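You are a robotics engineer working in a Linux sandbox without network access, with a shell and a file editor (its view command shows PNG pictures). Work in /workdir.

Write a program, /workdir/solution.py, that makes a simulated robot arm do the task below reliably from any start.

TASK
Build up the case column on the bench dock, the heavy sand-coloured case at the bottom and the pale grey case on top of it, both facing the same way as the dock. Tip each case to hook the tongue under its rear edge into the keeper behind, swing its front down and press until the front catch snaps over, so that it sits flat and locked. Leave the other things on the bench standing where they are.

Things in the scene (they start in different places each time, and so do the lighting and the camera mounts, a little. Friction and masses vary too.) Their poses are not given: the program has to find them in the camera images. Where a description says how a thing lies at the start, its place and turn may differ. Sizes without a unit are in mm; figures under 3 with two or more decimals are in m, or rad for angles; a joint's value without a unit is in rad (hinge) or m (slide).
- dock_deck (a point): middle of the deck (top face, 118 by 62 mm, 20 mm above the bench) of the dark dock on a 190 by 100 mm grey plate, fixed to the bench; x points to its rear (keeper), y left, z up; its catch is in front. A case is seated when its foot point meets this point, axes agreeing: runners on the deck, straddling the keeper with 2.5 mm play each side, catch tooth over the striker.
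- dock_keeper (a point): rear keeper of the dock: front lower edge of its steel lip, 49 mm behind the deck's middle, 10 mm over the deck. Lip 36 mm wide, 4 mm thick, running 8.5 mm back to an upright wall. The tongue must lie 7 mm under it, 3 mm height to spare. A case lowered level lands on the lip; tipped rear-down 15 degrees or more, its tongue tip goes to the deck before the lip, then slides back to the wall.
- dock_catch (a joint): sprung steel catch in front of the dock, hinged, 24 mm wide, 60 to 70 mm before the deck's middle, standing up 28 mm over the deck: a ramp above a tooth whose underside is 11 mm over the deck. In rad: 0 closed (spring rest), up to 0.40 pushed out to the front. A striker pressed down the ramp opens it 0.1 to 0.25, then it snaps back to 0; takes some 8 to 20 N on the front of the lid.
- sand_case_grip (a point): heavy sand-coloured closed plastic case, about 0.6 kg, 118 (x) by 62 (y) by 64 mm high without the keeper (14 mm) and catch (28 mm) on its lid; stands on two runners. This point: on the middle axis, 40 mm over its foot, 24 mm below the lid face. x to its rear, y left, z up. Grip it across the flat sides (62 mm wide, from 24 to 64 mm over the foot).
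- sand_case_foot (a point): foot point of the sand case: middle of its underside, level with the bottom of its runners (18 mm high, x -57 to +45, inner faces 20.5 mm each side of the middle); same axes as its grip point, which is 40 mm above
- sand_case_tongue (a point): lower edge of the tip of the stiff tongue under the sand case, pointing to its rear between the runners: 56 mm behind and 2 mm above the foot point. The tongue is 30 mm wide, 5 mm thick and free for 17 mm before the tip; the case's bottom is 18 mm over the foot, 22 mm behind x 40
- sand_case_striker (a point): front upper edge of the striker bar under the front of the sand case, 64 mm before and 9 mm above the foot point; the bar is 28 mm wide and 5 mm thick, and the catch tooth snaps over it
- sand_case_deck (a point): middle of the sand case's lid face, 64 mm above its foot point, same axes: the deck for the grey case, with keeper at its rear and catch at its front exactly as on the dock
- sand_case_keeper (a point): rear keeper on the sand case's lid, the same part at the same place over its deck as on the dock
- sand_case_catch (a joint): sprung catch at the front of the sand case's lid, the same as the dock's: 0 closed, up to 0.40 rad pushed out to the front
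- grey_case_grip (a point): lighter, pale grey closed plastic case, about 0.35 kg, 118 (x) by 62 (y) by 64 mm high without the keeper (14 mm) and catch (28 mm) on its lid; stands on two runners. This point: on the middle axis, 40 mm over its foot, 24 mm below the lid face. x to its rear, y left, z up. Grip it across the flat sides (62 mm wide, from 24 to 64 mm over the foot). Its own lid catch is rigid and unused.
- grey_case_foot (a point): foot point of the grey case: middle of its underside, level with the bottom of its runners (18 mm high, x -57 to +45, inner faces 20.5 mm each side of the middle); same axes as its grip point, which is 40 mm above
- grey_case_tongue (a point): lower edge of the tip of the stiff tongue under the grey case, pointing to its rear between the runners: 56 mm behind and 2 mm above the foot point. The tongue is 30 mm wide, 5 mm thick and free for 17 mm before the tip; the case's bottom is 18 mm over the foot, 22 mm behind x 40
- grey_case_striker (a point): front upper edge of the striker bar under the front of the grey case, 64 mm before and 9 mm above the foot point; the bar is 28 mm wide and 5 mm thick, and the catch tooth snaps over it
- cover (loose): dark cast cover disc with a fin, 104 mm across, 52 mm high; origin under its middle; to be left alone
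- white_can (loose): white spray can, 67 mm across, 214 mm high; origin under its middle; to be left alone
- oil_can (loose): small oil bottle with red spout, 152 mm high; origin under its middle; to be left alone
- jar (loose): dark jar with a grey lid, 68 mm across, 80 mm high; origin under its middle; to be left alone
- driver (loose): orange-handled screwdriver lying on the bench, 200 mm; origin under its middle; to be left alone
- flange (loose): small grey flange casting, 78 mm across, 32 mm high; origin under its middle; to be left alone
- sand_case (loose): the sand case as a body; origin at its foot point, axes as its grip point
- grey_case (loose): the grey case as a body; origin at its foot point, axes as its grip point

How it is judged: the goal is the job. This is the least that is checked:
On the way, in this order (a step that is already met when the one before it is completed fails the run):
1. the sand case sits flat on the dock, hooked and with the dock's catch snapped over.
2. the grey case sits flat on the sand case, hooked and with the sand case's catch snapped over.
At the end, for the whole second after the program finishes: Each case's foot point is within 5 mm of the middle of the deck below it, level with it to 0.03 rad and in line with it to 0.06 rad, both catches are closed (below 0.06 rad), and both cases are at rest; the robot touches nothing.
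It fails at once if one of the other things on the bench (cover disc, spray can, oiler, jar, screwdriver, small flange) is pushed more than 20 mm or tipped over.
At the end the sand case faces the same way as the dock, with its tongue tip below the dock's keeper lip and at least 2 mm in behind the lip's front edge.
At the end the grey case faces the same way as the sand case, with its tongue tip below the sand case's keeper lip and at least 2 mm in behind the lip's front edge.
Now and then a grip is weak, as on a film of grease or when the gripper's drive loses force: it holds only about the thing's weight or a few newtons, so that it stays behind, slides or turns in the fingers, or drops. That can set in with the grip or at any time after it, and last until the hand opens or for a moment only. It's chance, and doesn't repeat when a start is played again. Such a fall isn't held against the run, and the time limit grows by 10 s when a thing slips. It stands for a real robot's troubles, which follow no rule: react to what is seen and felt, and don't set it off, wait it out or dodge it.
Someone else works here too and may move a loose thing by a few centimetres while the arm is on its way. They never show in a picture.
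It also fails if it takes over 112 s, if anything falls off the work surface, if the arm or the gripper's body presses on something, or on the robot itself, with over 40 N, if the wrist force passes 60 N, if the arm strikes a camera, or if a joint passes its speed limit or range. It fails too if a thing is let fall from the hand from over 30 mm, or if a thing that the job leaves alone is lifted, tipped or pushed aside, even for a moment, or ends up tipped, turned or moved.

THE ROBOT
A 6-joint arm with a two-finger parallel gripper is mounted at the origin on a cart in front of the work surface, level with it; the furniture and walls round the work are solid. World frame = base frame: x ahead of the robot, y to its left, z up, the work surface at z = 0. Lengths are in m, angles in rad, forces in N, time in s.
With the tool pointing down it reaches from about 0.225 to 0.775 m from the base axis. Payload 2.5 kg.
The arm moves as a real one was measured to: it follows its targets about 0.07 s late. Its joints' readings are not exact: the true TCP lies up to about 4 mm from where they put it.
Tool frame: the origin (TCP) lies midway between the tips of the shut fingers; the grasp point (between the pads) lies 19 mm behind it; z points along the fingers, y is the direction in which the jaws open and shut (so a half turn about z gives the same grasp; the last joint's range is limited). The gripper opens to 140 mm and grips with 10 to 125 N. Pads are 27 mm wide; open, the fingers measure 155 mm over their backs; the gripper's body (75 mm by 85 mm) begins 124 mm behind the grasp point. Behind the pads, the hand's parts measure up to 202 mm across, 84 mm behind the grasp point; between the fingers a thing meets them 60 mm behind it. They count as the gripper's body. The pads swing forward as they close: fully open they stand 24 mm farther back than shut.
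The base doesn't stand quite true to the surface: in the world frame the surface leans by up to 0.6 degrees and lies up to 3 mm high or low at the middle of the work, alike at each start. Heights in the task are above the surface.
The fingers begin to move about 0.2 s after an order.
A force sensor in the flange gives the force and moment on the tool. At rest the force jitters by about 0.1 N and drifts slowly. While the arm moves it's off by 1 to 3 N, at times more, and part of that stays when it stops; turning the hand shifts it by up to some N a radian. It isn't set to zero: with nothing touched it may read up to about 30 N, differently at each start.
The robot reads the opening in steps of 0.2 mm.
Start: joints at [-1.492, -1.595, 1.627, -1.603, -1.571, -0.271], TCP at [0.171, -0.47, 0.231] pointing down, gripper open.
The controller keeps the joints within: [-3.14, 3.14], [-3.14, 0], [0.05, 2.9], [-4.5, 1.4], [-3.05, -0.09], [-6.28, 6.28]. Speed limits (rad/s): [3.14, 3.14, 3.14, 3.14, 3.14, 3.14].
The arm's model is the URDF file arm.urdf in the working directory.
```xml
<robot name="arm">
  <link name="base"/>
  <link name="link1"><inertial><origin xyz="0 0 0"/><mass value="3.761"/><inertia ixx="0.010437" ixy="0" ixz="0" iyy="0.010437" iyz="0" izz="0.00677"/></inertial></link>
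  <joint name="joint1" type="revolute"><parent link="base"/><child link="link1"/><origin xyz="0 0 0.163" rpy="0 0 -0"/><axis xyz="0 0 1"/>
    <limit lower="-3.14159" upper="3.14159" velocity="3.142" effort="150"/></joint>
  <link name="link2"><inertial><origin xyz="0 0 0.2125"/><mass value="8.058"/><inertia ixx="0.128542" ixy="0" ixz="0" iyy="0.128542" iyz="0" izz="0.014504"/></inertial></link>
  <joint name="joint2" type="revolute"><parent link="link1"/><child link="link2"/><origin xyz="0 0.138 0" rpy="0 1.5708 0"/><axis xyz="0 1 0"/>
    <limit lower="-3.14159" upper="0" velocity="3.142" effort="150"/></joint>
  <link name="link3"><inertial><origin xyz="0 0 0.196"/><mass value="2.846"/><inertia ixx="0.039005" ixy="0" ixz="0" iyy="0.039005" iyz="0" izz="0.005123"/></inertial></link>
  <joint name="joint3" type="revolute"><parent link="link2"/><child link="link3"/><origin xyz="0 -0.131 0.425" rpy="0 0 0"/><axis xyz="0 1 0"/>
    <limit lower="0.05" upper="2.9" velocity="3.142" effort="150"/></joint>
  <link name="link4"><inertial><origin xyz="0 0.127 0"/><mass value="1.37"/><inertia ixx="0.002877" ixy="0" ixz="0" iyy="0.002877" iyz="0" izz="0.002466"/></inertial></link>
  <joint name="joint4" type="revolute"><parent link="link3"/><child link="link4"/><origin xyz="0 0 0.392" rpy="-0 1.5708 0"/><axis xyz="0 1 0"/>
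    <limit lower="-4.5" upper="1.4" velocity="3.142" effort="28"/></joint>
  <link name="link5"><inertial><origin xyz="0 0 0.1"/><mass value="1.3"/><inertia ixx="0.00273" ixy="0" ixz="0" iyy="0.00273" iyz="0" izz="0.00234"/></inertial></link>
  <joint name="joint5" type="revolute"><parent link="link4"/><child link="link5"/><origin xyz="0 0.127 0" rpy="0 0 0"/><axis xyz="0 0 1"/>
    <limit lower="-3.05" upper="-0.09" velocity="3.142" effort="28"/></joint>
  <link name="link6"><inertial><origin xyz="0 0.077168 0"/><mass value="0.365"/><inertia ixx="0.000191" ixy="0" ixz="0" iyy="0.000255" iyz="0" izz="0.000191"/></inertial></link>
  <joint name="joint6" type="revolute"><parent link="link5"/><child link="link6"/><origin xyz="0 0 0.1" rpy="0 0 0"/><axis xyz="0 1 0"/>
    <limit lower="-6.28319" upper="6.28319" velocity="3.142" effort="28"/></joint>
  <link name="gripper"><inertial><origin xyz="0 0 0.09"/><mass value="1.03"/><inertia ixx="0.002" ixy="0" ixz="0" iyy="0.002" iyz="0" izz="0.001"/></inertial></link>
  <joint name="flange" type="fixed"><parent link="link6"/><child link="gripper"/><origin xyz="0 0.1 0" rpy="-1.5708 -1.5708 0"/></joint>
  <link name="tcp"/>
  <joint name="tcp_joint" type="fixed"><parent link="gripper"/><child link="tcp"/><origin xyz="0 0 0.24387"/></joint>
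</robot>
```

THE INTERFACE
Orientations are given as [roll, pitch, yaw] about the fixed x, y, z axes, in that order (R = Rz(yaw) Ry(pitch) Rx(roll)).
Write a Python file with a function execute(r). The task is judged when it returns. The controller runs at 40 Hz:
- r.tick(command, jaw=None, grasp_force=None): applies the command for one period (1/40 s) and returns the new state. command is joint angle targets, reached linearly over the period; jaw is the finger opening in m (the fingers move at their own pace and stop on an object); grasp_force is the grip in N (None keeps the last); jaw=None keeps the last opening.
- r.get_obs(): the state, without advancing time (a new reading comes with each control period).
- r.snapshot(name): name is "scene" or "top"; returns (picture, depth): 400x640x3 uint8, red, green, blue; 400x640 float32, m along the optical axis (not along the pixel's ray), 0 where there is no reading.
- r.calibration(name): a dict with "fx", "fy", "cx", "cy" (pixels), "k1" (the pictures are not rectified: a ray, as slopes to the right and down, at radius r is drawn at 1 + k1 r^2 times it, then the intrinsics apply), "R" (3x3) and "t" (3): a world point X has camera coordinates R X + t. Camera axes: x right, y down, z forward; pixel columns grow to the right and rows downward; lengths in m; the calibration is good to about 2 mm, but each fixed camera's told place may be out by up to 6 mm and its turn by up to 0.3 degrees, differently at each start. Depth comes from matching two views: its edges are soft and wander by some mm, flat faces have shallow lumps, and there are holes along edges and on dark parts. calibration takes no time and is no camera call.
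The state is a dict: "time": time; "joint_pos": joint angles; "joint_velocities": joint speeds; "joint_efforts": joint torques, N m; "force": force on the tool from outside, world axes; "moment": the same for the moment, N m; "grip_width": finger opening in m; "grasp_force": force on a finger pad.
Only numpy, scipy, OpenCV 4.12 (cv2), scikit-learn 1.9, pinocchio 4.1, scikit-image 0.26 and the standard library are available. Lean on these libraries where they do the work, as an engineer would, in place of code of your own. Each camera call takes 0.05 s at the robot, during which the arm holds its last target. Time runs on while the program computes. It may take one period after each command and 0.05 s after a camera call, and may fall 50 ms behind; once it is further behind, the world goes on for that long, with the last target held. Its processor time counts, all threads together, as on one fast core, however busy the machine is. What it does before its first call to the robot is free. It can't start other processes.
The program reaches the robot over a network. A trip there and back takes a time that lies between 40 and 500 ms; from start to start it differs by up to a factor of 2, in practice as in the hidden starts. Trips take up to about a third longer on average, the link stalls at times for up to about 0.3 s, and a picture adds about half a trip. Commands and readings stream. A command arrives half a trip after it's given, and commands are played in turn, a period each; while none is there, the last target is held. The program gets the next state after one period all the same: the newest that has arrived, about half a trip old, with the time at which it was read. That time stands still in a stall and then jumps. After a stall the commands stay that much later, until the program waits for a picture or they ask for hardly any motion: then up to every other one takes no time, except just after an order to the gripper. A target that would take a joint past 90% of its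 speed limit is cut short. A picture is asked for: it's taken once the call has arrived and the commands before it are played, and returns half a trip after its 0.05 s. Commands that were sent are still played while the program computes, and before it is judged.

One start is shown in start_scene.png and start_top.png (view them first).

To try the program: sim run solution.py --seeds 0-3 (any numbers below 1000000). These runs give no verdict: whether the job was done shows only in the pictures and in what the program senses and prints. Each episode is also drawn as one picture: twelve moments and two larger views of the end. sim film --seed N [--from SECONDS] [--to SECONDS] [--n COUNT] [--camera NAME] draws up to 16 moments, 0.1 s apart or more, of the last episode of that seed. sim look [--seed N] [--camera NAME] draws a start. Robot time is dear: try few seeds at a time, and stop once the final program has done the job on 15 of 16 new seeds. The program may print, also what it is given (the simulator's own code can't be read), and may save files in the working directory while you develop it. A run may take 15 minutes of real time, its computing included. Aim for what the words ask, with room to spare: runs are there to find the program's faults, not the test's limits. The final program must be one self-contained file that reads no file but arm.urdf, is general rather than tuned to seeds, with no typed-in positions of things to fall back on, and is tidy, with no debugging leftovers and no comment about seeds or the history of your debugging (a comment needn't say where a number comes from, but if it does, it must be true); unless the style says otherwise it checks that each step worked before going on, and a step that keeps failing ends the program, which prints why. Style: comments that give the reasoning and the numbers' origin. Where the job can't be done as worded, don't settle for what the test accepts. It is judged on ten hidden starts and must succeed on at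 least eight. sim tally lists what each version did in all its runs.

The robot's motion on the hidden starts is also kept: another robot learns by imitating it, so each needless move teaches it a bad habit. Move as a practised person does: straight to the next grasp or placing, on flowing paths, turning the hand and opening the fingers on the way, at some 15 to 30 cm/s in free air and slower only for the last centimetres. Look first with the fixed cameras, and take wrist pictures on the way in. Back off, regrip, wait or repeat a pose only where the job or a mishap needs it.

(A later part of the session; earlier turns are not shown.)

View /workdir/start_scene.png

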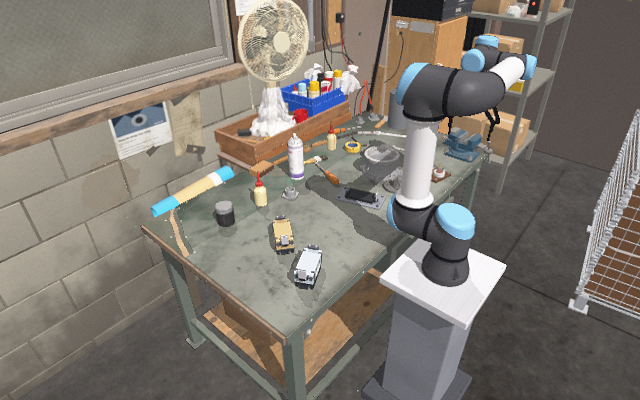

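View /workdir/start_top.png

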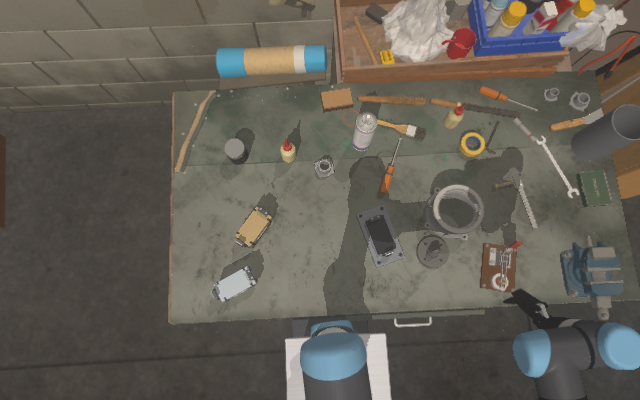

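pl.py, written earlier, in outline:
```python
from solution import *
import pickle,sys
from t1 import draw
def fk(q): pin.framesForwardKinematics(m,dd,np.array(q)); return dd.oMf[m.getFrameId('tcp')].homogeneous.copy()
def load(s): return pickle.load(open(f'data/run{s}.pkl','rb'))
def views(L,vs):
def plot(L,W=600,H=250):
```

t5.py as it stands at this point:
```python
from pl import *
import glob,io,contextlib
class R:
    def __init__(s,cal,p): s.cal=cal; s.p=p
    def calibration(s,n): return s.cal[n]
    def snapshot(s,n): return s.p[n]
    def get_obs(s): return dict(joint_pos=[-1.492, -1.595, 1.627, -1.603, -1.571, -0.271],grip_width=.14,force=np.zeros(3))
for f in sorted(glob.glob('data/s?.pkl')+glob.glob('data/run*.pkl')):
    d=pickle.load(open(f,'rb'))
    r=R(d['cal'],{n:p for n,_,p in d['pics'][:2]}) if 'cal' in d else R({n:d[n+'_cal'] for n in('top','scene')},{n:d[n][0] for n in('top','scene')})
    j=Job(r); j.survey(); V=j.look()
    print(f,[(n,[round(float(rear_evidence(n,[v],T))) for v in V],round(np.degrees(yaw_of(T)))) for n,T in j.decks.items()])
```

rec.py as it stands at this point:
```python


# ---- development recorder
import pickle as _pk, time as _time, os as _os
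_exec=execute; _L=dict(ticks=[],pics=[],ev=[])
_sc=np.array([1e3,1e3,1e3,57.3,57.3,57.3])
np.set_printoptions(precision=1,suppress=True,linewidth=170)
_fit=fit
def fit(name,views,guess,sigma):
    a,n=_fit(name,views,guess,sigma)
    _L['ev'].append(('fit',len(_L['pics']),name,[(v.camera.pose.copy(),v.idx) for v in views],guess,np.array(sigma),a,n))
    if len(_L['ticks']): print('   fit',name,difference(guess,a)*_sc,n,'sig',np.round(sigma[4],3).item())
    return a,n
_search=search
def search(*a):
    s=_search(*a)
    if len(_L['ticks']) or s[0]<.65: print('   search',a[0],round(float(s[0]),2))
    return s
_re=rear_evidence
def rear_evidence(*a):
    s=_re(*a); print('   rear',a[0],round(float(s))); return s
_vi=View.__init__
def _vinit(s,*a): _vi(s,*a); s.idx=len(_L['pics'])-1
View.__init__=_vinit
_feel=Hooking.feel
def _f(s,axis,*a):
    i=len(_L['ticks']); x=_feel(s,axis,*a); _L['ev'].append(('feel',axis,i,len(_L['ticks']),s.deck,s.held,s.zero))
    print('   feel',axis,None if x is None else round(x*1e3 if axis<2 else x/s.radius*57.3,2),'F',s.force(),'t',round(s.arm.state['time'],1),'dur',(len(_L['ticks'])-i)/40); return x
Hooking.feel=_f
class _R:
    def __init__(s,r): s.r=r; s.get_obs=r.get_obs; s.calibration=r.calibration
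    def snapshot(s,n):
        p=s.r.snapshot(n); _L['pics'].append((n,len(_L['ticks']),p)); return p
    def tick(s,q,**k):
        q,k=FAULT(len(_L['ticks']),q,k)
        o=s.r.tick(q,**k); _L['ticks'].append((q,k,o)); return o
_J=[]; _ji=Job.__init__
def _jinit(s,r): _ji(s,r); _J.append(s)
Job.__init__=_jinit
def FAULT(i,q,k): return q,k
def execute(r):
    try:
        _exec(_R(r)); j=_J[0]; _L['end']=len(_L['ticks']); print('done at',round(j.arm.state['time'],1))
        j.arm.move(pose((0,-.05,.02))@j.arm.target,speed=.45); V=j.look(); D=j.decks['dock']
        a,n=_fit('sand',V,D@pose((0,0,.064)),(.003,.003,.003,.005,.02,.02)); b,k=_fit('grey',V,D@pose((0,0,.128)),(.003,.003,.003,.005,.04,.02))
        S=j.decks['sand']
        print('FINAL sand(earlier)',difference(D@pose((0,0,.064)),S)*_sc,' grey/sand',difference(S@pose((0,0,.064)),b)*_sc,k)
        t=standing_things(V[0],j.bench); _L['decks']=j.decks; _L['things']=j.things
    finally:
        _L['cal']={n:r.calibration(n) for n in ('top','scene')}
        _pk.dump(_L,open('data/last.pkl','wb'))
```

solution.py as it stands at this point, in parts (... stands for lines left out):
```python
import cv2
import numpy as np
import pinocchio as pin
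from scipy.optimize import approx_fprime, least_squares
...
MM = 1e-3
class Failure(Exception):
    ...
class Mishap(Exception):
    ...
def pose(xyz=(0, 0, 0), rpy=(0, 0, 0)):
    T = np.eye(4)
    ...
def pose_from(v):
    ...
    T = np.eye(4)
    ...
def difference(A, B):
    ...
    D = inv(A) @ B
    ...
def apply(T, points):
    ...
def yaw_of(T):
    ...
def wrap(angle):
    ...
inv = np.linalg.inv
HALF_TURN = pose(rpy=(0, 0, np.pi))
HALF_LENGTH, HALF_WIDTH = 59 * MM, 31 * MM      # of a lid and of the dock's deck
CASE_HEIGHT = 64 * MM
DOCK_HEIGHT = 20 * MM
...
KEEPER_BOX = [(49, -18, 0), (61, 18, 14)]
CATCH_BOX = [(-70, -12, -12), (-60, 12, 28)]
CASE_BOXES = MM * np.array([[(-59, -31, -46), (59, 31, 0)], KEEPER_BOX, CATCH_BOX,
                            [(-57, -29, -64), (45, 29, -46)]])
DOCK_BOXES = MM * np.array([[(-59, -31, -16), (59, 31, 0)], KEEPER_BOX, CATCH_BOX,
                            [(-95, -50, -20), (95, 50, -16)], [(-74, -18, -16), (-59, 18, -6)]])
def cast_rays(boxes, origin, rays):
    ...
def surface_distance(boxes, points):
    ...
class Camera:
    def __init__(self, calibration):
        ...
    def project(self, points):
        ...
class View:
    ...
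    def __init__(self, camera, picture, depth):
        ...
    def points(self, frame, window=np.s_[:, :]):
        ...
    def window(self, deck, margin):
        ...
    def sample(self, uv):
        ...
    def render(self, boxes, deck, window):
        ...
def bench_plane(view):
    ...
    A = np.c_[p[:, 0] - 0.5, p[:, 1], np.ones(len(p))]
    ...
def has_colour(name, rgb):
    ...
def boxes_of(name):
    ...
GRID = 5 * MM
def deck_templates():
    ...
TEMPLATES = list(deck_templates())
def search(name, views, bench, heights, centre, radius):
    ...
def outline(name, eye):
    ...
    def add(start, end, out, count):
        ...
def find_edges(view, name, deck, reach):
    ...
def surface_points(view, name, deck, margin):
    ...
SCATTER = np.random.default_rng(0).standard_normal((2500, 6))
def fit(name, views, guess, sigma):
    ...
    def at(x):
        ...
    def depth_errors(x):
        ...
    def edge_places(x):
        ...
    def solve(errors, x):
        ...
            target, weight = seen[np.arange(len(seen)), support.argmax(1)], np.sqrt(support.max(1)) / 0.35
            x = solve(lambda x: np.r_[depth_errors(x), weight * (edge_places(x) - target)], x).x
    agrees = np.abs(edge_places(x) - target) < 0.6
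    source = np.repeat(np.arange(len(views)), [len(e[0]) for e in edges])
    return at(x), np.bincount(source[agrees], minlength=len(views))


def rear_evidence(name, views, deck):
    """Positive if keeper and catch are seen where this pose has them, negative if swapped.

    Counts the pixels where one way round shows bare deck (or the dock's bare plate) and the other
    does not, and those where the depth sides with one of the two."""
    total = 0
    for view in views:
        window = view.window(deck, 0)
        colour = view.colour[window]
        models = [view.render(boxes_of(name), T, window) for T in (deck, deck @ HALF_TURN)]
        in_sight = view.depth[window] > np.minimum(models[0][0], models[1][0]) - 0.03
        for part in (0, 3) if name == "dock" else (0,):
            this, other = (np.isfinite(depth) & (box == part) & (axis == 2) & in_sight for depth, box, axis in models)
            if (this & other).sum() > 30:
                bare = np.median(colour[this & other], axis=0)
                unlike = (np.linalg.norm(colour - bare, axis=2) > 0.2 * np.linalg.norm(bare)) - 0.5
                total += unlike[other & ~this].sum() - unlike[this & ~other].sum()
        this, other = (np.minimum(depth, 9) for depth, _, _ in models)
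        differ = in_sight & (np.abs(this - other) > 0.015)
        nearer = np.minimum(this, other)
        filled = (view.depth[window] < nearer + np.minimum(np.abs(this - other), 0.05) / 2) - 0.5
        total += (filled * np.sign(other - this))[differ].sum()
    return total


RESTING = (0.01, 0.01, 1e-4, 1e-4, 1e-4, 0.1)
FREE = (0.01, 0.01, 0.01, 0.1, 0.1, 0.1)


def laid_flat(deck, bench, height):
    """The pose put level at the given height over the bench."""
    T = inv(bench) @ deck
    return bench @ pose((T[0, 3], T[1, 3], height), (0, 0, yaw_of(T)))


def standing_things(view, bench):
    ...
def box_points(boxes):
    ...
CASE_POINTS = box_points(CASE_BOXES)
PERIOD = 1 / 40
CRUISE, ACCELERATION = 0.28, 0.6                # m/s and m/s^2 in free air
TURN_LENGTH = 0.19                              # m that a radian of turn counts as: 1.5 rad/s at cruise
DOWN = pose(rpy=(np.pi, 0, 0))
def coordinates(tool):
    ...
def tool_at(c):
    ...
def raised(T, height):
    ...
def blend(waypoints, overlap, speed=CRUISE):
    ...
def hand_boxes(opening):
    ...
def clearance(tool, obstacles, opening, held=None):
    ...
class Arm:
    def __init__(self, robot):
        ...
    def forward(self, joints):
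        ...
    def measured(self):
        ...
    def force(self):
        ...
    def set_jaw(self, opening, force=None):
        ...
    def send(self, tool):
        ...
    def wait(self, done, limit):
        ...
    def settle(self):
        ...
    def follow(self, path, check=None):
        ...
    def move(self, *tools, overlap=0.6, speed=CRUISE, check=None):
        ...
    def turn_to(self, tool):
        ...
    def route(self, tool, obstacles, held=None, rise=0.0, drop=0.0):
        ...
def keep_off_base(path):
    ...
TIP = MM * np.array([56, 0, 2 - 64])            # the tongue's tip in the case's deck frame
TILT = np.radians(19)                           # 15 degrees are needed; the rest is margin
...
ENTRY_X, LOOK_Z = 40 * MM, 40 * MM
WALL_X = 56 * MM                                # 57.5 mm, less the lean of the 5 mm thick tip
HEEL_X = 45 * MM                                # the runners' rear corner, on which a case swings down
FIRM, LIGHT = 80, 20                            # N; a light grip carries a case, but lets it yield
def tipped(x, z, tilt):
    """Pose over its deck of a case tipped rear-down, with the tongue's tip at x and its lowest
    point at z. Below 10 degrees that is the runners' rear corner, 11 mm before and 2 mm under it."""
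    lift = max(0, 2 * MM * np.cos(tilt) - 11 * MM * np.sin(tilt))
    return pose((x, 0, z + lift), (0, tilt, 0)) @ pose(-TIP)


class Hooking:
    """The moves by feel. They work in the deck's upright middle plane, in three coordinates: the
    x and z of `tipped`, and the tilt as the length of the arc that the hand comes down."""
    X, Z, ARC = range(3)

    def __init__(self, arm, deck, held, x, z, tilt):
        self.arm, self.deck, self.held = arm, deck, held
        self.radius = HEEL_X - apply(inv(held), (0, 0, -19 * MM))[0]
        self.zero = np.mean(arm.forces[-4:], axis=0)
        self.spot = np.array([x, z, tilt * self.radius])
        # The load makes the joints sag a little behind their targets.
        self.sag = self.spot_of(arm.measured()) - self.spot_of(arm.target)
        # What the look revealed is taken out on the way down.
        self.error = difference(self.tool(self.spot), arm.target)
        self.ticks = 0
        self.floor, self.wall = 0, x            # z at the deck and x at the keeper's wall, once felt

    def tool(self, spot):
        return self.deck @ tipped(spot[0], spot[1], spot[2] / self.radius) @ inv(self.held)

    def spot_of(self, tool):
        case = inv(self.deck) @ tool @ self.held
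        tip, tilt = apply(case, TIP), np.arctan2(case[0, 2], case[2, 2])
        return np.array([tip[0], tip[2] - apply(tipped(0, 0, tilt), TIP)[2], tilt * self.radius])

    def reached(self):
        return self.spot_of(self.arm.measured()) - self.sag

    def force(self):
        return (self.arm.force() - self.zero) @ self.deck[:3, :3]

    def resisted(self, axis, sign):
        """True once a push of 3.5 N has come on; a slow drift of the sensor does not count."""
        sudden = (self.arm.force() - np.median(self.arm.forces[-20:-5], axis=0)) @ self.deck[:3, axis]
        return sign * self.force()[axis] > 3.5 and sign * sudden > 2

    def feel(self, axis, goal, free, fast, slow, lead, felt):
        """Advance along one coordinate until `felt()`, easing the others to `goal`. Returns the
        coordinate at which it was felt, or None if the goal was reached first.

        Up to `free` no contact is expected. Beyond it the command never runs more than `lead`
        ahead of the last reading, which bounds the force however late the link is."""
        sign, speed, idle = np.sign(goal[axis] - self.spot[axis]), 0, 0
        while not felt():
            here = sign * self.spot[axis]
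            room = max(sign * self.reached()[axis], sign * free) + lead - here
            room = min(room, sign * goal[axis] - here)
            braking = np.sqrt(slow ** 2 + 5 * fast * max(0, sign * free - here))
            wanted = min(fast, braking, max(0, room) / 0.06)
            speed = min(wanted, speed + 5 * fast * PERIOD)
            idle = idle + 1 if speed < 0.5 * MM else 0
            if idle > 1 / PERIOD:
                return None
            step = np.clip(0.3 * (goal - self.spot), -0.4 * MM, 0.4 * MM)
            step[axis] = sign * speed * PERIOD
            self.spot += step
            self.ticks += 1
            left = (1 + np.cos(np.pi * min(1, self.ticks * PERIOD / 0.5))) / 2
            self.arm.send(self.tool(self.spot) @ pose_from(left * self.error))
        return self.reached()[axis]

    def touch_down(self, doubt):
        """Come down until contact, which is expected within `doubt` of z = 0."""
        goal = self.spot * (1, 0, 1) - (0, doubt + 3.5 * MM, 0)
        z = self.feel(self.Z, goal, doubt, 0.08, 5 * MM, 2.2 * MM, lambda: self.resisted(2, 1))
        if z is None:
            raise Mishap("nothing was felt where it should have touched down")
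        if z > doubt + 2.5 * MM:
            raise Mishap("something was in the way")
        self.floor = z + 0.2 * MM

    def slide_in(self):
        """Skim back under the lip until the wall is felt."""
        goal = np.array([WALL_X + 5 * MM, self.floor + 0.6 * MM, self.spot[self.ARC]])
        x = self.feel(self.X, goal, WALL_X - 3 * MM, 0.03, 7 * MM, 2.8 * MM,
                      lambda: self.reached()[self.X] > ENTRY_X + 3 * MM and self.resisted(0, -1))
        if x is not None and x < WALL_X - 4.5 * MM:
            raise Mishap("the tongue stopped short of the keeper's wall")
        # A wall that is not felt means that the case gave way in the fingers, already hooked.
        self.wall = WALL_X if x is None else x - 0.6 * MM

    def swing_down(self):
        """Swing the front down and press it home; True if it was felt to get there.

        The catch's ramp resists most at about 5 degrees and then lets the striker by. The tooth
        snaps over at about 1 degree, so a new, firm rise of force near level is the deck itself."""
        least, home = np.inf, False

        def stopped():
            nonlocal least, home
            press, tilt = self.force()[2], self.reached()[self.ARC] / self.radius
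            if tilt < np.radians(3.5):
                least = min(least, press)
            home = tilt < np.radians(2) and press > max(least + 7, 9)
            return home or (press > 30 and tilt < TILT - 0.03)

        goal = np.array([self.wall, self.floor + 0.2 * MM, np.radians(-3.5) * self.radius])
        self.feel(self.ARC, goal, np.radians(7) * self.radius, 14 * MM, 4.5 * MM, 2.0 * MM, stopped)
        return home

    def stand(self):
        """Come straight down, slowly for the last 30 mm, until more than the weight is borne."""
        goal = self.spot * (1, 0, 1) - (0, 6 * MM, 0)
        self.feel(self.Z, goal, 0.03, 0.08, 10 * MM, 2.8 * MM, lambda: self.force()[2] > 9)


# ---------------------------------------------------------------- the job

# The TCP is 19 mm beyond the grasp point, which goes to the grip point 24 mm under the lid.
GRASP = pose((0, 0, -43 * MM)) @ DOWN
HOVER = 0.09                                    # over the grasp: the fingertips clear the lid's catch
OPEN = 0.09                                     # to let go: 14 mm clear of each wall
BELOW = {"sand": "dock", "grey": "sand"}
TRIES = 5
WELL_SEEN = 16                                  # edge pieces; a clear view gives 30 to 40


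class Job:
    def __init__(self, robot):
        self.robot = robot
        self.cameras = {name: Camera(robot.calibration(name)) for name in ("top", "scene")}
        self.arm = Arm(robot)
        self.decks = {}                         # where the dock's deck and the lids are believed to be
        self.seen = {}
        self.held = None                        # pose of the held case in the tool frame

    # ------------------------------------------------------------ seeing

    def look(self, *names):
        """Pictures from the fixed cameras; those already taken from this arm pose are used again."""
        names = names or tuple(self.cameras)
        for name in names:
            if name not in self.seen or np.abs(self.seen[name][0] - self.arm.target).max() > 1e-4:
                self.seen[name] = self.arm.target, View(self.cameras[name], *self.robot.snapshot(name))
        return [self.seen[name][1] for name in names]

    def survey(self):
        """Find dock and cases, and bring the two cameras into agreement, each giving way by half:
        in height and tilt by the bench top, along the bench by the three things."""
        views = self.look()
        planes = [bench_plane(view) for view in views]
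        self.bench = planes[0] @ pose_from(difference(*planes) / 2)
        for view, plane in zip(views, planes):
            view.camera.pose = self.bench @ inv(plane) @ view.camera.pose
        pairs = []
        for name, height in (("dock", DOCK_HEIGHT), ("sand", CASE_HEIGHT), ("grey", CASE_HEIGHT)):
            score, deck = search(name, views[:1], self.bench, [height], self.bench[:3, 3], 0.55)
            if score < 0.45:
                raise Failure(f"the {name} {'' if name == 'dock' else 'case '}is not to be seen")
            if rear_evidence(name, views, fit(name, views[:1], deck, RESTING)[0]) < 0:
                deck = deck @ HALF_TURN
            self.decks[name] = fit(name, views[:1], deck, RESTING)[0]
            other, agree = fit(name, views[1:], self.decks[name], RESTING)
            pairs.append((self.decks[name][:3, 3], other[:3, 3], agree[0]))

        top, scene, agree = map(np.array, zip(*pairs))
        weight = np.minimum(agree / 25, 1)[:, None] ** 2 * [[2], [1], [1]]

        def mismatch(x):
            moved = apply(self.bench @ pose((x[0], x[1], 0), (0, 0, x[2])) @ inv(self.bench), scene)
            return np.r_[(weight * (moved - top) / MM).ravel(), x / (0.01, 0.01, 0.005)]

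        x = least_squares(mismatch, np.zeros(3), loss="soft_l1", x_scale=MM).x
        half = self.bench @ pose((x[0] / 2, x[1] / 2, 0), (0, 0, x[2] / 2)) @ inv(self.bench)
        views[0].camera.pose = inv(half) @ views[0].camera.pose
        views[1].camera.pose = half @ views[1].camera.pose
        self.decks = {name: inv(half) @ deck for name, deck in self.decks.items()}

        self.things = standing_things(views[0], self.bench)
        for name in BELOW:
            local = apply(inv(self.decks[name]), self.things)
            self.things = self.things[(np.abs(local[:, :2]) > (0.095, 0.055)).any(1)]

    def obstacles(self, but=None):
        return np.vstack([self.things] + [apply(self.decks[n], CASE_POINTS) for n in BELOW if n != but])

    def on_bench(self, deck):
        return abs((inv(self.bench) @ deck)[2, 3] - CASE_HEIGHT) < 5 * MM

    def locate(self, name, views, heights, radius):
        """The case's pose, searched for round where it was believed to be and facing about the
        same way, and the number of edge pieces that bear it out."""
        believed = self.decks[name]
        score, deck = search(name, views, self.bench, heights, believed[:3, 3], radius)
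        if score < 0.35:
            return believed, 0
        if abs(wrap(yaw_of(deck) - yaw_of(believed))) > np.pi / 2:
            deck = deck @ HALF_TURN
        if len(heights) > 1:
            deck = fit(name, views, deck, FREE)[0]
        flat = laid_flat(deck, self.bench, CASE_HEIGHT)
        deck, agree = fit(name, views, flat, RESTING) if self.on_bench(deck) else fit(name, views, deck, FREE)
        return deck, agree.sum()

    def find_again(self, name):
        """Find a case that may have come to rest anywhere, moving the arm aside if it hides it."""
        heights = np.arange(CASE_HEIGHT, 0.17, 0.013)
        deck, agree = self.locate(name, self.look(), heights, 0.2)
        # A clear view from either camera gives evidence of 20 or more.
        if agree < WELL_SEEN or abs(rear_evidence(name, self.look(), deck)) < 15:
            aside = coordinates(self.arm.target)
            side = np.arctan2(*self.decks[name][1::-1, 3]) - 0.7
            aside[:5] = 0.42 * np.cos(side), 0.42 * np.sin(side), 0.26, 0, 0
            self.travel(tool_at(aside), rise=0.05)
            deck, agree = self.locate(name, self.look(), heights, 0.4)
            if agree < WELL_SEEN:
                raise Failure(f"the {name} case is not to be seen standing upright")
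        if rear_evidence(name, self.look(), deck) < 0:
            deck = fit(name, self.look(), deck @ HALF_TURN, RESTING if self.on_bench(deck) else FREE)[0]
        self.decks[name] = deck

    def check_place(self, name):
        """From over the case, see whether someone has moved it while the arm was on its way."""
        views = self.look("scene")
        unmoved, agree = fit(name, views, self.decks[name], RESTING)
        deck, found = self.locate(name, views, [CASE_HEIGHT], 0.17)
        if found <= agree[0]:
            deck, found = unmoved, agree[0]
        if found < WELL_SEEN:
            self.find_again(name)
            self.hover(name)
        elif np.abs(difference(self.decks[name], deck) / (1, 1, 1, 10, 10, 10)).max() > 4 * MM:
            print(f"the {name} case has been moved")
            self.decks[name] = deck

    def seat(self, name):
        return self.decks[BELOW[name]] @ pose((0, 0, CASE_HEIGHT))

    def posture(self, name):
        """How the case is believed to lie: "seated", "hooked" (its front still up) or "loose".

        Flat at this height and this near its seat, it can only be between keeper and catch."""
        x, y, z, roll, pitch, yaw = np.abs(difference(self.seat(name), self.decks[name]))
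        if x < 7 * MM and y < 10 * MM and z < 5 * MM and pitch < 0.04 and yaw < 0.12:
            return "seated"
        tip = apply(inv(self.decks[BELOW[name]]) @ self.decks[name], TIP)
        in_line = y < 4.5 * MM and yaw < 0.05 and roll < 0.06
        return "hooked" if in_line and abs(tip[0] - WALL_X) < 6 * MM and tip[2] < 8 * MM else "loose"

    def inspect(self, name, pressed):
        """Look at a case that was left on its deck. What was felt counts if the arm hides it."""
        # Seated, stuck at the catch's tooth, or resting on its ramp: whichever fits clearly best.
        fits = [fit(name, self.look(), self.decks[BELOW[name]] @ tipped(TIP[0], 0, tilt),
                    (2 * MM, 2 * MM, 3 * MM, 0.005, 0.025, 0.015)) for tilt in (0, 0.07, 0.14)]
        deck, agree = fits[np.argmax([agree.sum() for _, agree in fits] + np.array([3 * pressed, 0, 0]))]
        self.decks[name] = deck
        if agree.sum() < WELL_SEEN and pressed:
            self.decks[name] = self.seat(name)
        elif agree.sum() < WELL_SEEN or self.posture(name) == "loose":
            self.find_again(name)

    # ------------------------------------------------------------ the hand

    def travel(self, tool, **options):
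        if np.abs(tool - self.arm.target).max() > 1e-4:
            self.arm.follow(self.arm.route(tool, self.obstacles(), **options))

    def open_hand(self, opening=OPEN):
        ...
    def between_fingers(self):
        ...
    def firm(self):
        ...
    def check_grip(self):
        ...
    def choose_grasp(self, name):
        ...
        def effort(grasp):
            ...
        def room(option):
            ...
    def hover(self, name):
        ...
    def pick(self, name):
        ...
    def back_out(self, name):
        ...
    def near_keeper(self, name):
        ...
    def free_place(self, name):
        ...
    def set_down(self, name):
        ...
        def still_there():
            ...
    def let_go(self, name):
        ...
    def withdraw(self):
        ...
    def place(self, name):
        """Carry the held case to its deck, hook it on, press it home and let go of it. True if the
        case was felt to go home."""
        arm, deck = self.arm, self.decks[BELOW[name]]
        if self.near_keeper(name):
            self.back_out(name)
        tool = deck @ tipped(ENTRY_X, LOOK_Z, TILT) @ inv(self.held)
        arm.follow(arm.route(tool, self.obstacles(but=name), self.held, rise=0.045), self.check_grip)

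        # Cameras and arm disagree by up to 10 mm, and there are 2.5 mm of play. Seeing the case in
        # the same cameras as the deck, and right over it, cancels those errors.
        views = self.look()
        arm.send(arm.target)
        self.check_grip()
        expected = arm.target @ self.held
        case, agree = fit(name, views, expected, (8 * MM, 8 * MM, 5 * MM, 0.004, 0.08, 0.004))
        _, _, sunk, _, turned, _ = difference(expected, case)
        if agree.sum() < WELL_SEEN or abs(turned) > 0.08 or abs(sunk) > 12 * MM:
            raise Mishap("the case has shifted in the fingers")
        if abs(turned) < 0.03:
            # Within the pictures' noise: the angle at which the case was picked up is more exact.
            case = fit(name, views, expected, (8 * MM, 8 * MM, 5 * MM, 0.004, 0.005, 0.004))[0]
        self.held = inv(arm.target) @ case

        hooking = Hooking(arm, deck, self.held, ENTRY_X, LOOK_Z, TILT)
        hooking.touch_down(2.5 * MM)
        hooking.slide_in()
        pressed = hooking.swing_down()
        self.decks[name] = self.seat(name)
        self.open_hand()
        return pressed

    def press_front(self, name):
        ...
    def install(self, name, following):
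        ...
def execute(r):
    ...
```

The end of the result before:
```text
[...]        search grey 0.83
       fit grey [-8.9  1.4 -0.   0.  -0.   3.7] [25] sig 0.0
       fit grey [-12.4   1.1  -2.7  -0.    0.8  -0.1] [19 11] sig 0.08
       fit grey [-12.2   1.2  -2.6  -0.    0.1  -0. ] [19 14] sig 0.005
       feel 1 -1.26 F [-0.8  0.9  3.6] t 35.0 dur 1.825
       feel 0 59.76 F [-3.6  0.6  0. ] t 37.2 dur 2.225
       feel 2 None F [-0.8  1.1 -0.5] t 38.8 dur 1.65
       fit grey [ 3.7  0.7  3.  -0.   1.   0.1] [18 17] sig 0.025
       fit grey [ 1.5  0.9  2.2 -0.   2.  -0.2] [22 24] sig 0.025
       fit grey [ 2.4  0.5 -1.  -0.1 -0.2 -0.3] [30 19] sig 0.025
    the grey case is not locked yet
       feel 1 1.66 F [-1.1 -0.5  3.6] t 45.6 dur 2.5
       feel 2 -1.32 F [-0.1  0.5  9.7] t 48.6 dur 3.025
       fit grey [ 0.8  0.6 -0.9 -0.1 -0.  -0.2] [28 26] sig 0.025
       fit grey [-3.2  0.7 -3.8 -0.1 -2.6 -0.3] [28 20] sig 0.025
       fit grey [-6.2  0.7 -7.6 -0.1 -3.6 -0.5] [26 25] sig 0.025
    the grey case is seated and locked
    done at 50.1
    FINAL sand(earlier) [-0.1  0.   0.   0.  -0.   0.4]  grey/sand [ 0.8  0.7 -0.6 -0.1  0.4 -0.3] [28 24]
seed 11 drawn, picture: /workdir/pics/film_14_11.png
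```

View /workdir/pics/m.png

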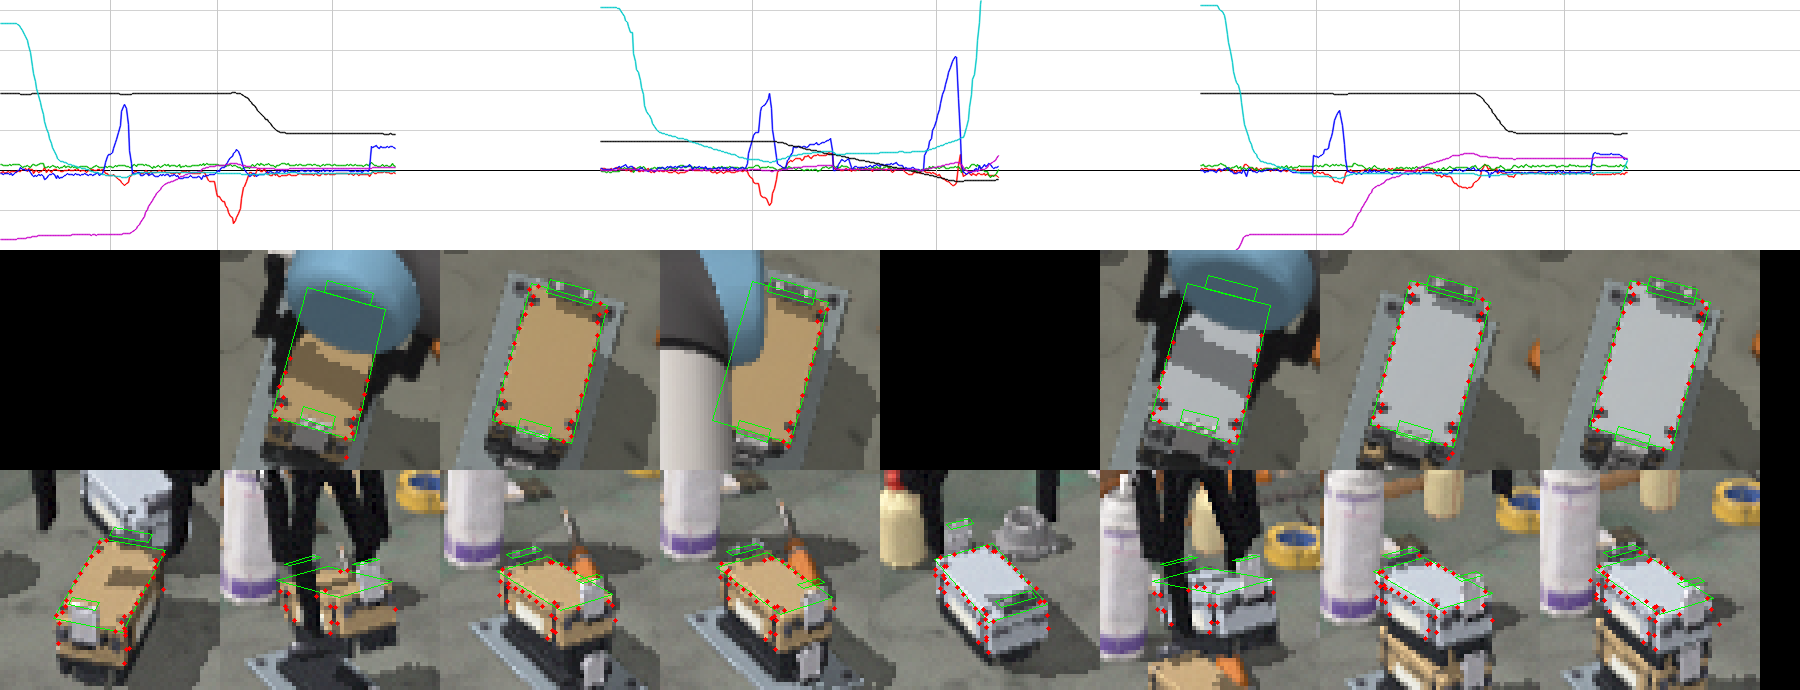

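```bash
cd /workdir; sed -i 's/np.radians(-3.5) \* self.radius/np.radians(-5) * self.radius/' p_job.py; cat p_vision.py p_job.py > solution.py; cat > t6.py <<'E'
from pl import *
import glob
rng=np.random.default_rng(1); sc=np.array([1e3]*3+[57.3]*3)
for f in sorted(glob.glob('data/run*.pkl')):
    L=pickle.load(open(f,'rb'))
    for e in L['ev']:
        if e[0]=='fit' and e[5][4]==.005:
            V=views(L,e[3]); out=[]; bad=[]
            for k in range(12):
                off=np.array([rng.uniform(-20,20),rng.uniform(-12,12),rng.uniform(-6,6)])*MM
                a,n=measure_held(e[2],V,e[6]@pose(off)) if 'measure_held' in globals() else fit(e[2],V,e[6]@pose(off),(.008,.008,.005,.004,.08,.004))
                d=difference(e[6],a)*sc; out.append(d)
                if np.abs(d[:3]).max()>2.5 or abs(d[4])>2: bad.append((off*1e3,d[[0,1,2,4]],n))
            sl=[]
            for p in (-20,-10,-5,5,10,20):
                g=e[6]@pose((0,0,-.024))@pose(rpy=(0,np.radians(p),0))@pose((0,0,.024))
                a,n=fit(e[2],V,g,(.008,.008,.005,.004,.08,.004)); sl.append(f"{difference(g,a)[4]*57.3:.0f}/{n.sum()}")
            print(f,e[2],e[7],np.abs(out).max(0)[[0,1,2,4]],sl)
            for b in bad: print('      ',*b)
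E
OMP_NUM_THREADS=1 python t6.py
```

```text
data/run0.pkl sand [17 13] [19.9  0.2  1.1  1.4] ['13/29', '7/33', '3/34', '-4/23', '-7/29', '-16/25']
       [-18.9   6.1   0.5] [-19.9   0.1   0.1  -0.1] [16 10]
data/run0.pkl grey [18 16] [21.3  0.3  1.   0.9] ['18/34', '8/36', '5/32', '-5/34', '-10/32', '-19/30']
       [-18.4   0.7  -0.5] [-21.1  -0.3   0.7   0.9] [20 12]
       [-17.5   3.4   4.2] [-21.3  -0.2   1.    0.8] [19 12]
       [-14.1   7.7   2.2] [-21.2  -0.2   0.9   0.9] [19 12]
data/run11.pkl sand [15 10] [23.1  0.4  0.7  2. ] ['17/23', '8/24', '3/23', '-6/24', '-10/26', '-5/15']
       [-19.    4.2   5. ] [-23.1   0.4   0.7   1.8] [13  8]
       [-19.8  -5.7  -0.9] [-23.    0.3   0.2   1.8] [14  7]
       [-15.8   3.2  -1.4] [-23.    0.3   0.3   2. ] [13  7]
data/run11.pkl grey [19 14] [0.9 0.1 0.3 1.5] ['20/34', '10/33', '6/31', '-4/31', '-8/31', '-18/31']
data/run14.pkl sand [14 16] [1.6 0.3 0.4 2.2] ['18/27', '9/30', '5/28', '-4/27', '-10/31', '-18/26']
       [-12.   11.7   3.1] [-1.6  0.2  0.4 -2.2] [11 16]
data/run14.pkl grey [13 15] [19.5  0.5  0.4  2.2] ['17/29', '9/32', '5/31', '-5/29', '-10/29', '-19/30']
       [-14.9  -6.7   0.7] [-1.7  0.5  0.2 -2.2] [ 9 16]
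       [-17.   11.1   0.5] [-19.5   0.1  -0.4  -0.9] [12 13]
data/run17.pkl sand [15 12] [20.5  0.1  1.1  1.1] ['20/31', '10/26', '5/27', '-4/26', '-8/26', '-16/24']
       [-18.6  -7.5   2.1] [-20.4   0.1  -0.9   0.8] [10  6]
       [-18.2  -7.8  -3.7] [-20.5  -0.   -1.1   1.1] [9 7]
data/run17.pkl grey [14 13] [0.3 0.1 0.9 1.1] ['17/31', '10/27', '6/26', '-4/26', '-8/27', '-17/27']
data/run18.pkl sand [14 18] [21.6  0.1  0.7  3.9] ['19/33', '11/31', '6/31', '-4/29', '-9/29', '-18/27']
       [-19.  -10.4   5.6] [-19.5   0.1   0.1   0.3] [13 12]
       [-17.4 -10.7  -3.5] [-19.4   0.   -0.1   0.4] [13 11]
       [-14.5  11.6  -6. ] [-21.6  -0.1   0.7   3.9] [12  7]
data/run18.pkl grey [16 15] [1.2 0.1 0.4 1. ] ['18/36', '10/36', '5/36', '-5/37', '-10/31', '-19/30']
data/run18.pkl grey [17 14] [1.4 0.  1.  1.9] ['17/38', '8/34', '4/36', '-6/33', '-10/33', '-19/30']
data/run2.pkl sand [16 18] [18.3  0.2  1.4  0.6] ['19/37', '9/39', '5/35', '-5/36', '-9/34', '-19/33']
       [-13.2   2.7  -5.5] [-18.2   0.2   1.    0.6] [14  7]
       [-16.3  -7.    5.9] [-18.3   0.2   1.4   0.6] [12  6]
data/run2.pkl grey [14 15] [18.   0.3  0.2  0.3] ['19/31', '9/32', '5/30', '-5/30', '-10/29', '-19/29']
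       [-15.8  -2.6  -4.4] [-18.    0.2  -0.1   0.1] [14 10]
       [-13.3  10.   -4.1] [-17.9   0.3  -0.2   0. ] [13 10]
       [-13.5   5.3  -1.3] [-18.    0.3  -0.2  -0.1] [13 10]
data/run3.pkl sand [16 15] [19.9  0.3  1.8  1.6] ['19/28', '10/31', '5/31', '-4/33', '-9/29', '-19/27']
       [-16.1  -3.   -0.5] [-19.    0.3   1.    0.8] [12  9]
       [-19.2  -5.1   3.4] [-19.4   0.3   1.8   1.6] [12  5]
       [-19.2  -8.   -2.3] [-19.9   0.2   0.8   0.2] [10 13]
       [-19.  -8.   3.] [-19.8   0.3   0.7   0.3] [10 12]
data/run3.pkl grey [13 19] [0.4 0.2 0.4 1.1] ['19/39', '9/33', '5/31', '-4/29', '-9/30', '-19/29']
```

```bash
cd /workdir; python - <<'E'
s=open('p_vision.py').read()
def rep(a,b,new):
    global s
    i=s.index(a); j=s.index(b,i); s=s[:i]+new+s[j:]
def sub(a,b):
    global s
    assert a in s,a
    s=s.replace(a,b)
sub("def rear_evidence(",'''def best_fit(name, views, guesses, sigma, head_start=0):
    """Fit from several guesses and keep the pose with the most edges in its favour, less the
    pixels at which a camera sees right through it. Returns it with its number of edges."""
    results = []
    for guess in guesses:
        deck, agree = fit(name, views, guess, sigma)
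        through = 0
        for view in views:
            window = view.window(deck, 0)
            through += (view.depth[window] > view.render(CASE_BOXES[:1], deck, window)[0] + 0.012).sum()
        # An edge piece is worth about 8 pixels.
        results.append((agree.sum() - through / 8 + (0 if results else head_start), deck, agree.sum()))
    return max(results, key=lambda result: result[0])[1:]


def rear_evidence(''')
sub("def laid_flat(",'''def fit_held(name, views, expected):
    """Pose of a held case and its number of edges. The pads fix its roll and yaw; lengthwise, the
    errors at picking up and over the deck add up to 20 mm, which takes three starts."""
    guesses = [expected @ pose((x, 0, 0)) for x in (0, -14 * MM, 14 * MM)]
    deck, agree = best_fit(name, views, guesses, (8 * MM, 8 * MM, 5 * MM, 0.004, 0.08, 0.004))
    change = difference(expected, deck)
    if abs(change[4]) < 0.045:
        # A turn within the pictures' noise: the angle at which it was picked up is more exact.
        deck = fit(name, views, expected @ pose(change[:3]), (3 * MM, 3 * MM, 3 * MM, 0.004, 0.005, 0.004))[0]
    return deck, agree


def laid_flat(''')
open('p_vision.py','w').write(s)
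s=open('p_job.py').read()
rep("        case, agree = fit(name, views, expected","        self.held = inv(arm.target) @ case",'''        case, agree = fit_held(name, views, expected)
        _, _, sunk, _, turned, _ = difference(expected, case)
        if agree < WELL_SEEN or abs(turned) > 0.08 or abs(sunk) > 12 * MM:
            raise Mishap("the case has shifted in the fingers")
''')
rep("        fits = [fit(","    # ------------------------------------------------------------ the hand",'''        guesses = [self.decks[BELOW[name]] @ tipped(TIP[0], 0, tilt) for tilt in (0, 0.07, 0.14)]
        sigma = (2 * MM, 2 * MM, 3 * MM, 0.005, 0.025, 0.015)
        self.decks[name], agree = best_fit(name, self.look(), guesses, sigma, head_start=3 * pressed)
        if agree < WELL_SEEN and pressed:
            self.decks[name] = self.seat(name)
        elif agree < WELL_SEEN or self.posture(name) == "loose":
            self.find_again(name)

''')
rep("    def locate(","    def find_again(",'''    def candidates(self, name, views, heights, radius):
        """Rough poses of the case, searched for round where it was believed to be and facing
        about the same way. The search is least sure lengthwise."""
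        believed = self.decks[name]
        deck = search(name, views, self.bench, heights, believed[:3, 3], radius)[1]
        if abs(wrap(yaw_of(deck) - yaw_of(believed))) > np.pi / 2:
            deck = deck @ HALF_TURN
        return [deck @ pose((x, 0, 0)) for x in (0, -12 * MM, 12 * MM)]

    def locate(self, name, radius):
        """Pose of a case that may stand or lean on anything up to the column's height, facing
        either way, and whether it was seen well enough to be sure of it."""
        views = self.look()
        heights = np.arange(CASE_HEIGHT, 0.17, 0.013)
        deck, _ = best_fit(name, views, self.candidates(name, views, heights, radius), FREE)
        evidence = rear_evidence(name, views, deck)
        if evidence < 0:
            deck = deck @ HALF_TURN
        if self.on_bench(deck):
            deck, agree = fit(name, views, laid_flat(deck, self.bench, CASE_HEIGHT), RESTING)
        else:
            deck, agree = fit(name, views, deck, FREE)
        # A clear view from either camera gives evidence of 20 or more.
        return deck, agree.sum() >= WELL_SEEN and abs(evidence) > 15

''')
rep("    def find_again(","    def seat(",'''    def find_again(self, name):
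        """Find a case that may have come to rest anywhere, moving the arm aside if it hides it."""
        deck, sure = self.locate(name, 0.2)
        if not sure:
            aside = coordinates(self.arm.target)
            side = np.arctan2(*self.decks[name][1::-1, 3]) - 0.7
            aside[:5] = 0.42 * np.cos(side), 0.42 * np.sin(side), 0.26, 0, 0
            self.travel(tool_at(aside), rise=0.05)
            deck, sure = self.locate(name, 0.4)
        if not sure:
            raise Failure(f"the {name} case is not to be seen standing upright")
        self.decks[name] = deck

    def check_place(self, name):
        """From over the case, see whether someone has moved it while the arm was on its way."""
        views = self.look("scene")
        guesses = [self.decks[name], *self.candidates(name, views, [CASE_HEIGHT], 0.17)]
        deck, agree = best_fit(name, views, guesses, RESTING, head_start=3)
        if agree < WELL_SEEN:
            self.find_again(name)
            self.hover(name)
        elif np.abs(difference(self.decks[name], deck) / (1, 1, 1, 10, 10, 10)).max() > 4 * MM:
            print(f"the {name} case has been moved")
            self.decks[name] = deck

''')
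open('p_job.py','w').write(s)
s=open('rec.py').read()
s=s.replace("    if len(_L['ticks']): print('   fit',name,difference(guess,a)*_sc,n,'sig',np.round(sigma[4],3).item())\n","")
s=s.replace("_search=search","""_bf=best_fit
def best_fit(name,views,g,sigma,**k):
    a,n=_bf(name,views,g,sigma,**k); print('   best',name,difference(g[0],a)*_sc,n,'sig',sigma[4])
    _L['ev'].append(('fit',len(_L['pics']),name,[(v.camera.pose.copy(),v.idx) for v in views],g[0],np.array(sigma),a,n)); return a,n
_search=search""").replace("len(_L['ticks']) or s[0]<.65","s[0]<.6").replace("print('   rear',a[0],round(float(s)))","(abs(s)<55 or len(_L['ticks'])) and print('   rear',a[0],round(float(s)))")
open('rec.py','w').write(s)
E
cat p_vision.py p_job.py > solution.py; sed -i "s/measure_held/fit_held/g; s/a,n=fit(e\[2\],V,g,(.008,.008,.005,.004,.08,.004))/a,n=fit_held(e[2],V,g)/; s/{n.sum()}/{n}/" t6.py;  OMP_NUM_THREADS=1 python t6.py
```

```text
data/run0.pkl sand [17 13] [0.7 0.1 0.3 0. ] ['16/32', '7/33', '3/34', '-4/31', '-7/29', '-16/26']
data/run0.pkl grey [18 16] [0.2 0.  0.3 0. ] ['18/35', '8/36', '4/36', '-5/34', '-10/35', '-19/30']
data/run11.pkl sand [15 10] [0.1 0.  0.1 0. ] ['17/23', '8/24', '4/25', '-5/25', '-10/26', '-16/22']
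data/run11.pkl grey [19 14] [0.1 0.  0.1 0.1] ['20/34', '10/33', '6/31', '-4/31', '-9/31', '-18/31']
data/run14.pkl sand [14 16] [0.3 0.1 0.1 0. ] ['18/31', '9/30', '5/28', '-5/30', '-10/31', '-19/26']
data/run14.pkl grey [13 15] [0.1 0.  0.1 0. ] ['17/30', '9/32', '5/31', '-5/30', '-10/30', '-19/30']
data/run17.pkl sand [15 12] [0.  0.1 0.1 0. ] ['20/31', '10/28', '5/27', '-4/26', '-8/26', '-16/24']
data/run17.pkl grey [14 13] [0.1 0.  0.  0. ] ['17/31', '10/29', '6/26', '-4/26', '-8/27', '-17/27']
data/run18.pkl sand [14 18] [0.1 0.  0.1 0.1] ['19/33', '10/31', '6/33', '-4/34', '-9/30', '-18/27']
data/run18.pkl grey [16 15] [0.4 0.1 0.3 0. ] ['18/38', '9/36', '5/36', '-5/37', '-10/32', '-19/30']
data/run18.pkl grey [17 14] [0.1 0.1 0.5 0. ] ['17/38', '9/36', '4/36', '-6/33', '-10/33', '-19/30']
data/run2.pkl sand [16 18] [0.1 0.1 0.1 0. ] ['19/37', '9/39', '5/36', '-5/36', '-10/35', '-19/37']
data/run2.pkl grey [14 15] [0.3 0.1 0.  0. ] ['19/31', '9/32', '5/30', '-5/31', '-10/29', '-19/29']
data/run3.pkl sand [16 15] [0.1 0.1 0.2 0.1] ['19/28', '10/32', '5/31', '-4/33', '-9/33', '-19/28']
data/run3.pkl grey [13 19] [0.1 0.1 0.1 0. ] ['19/39', '9/40', '5/31', '-4/32', '-9/31', '-19/29']
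```

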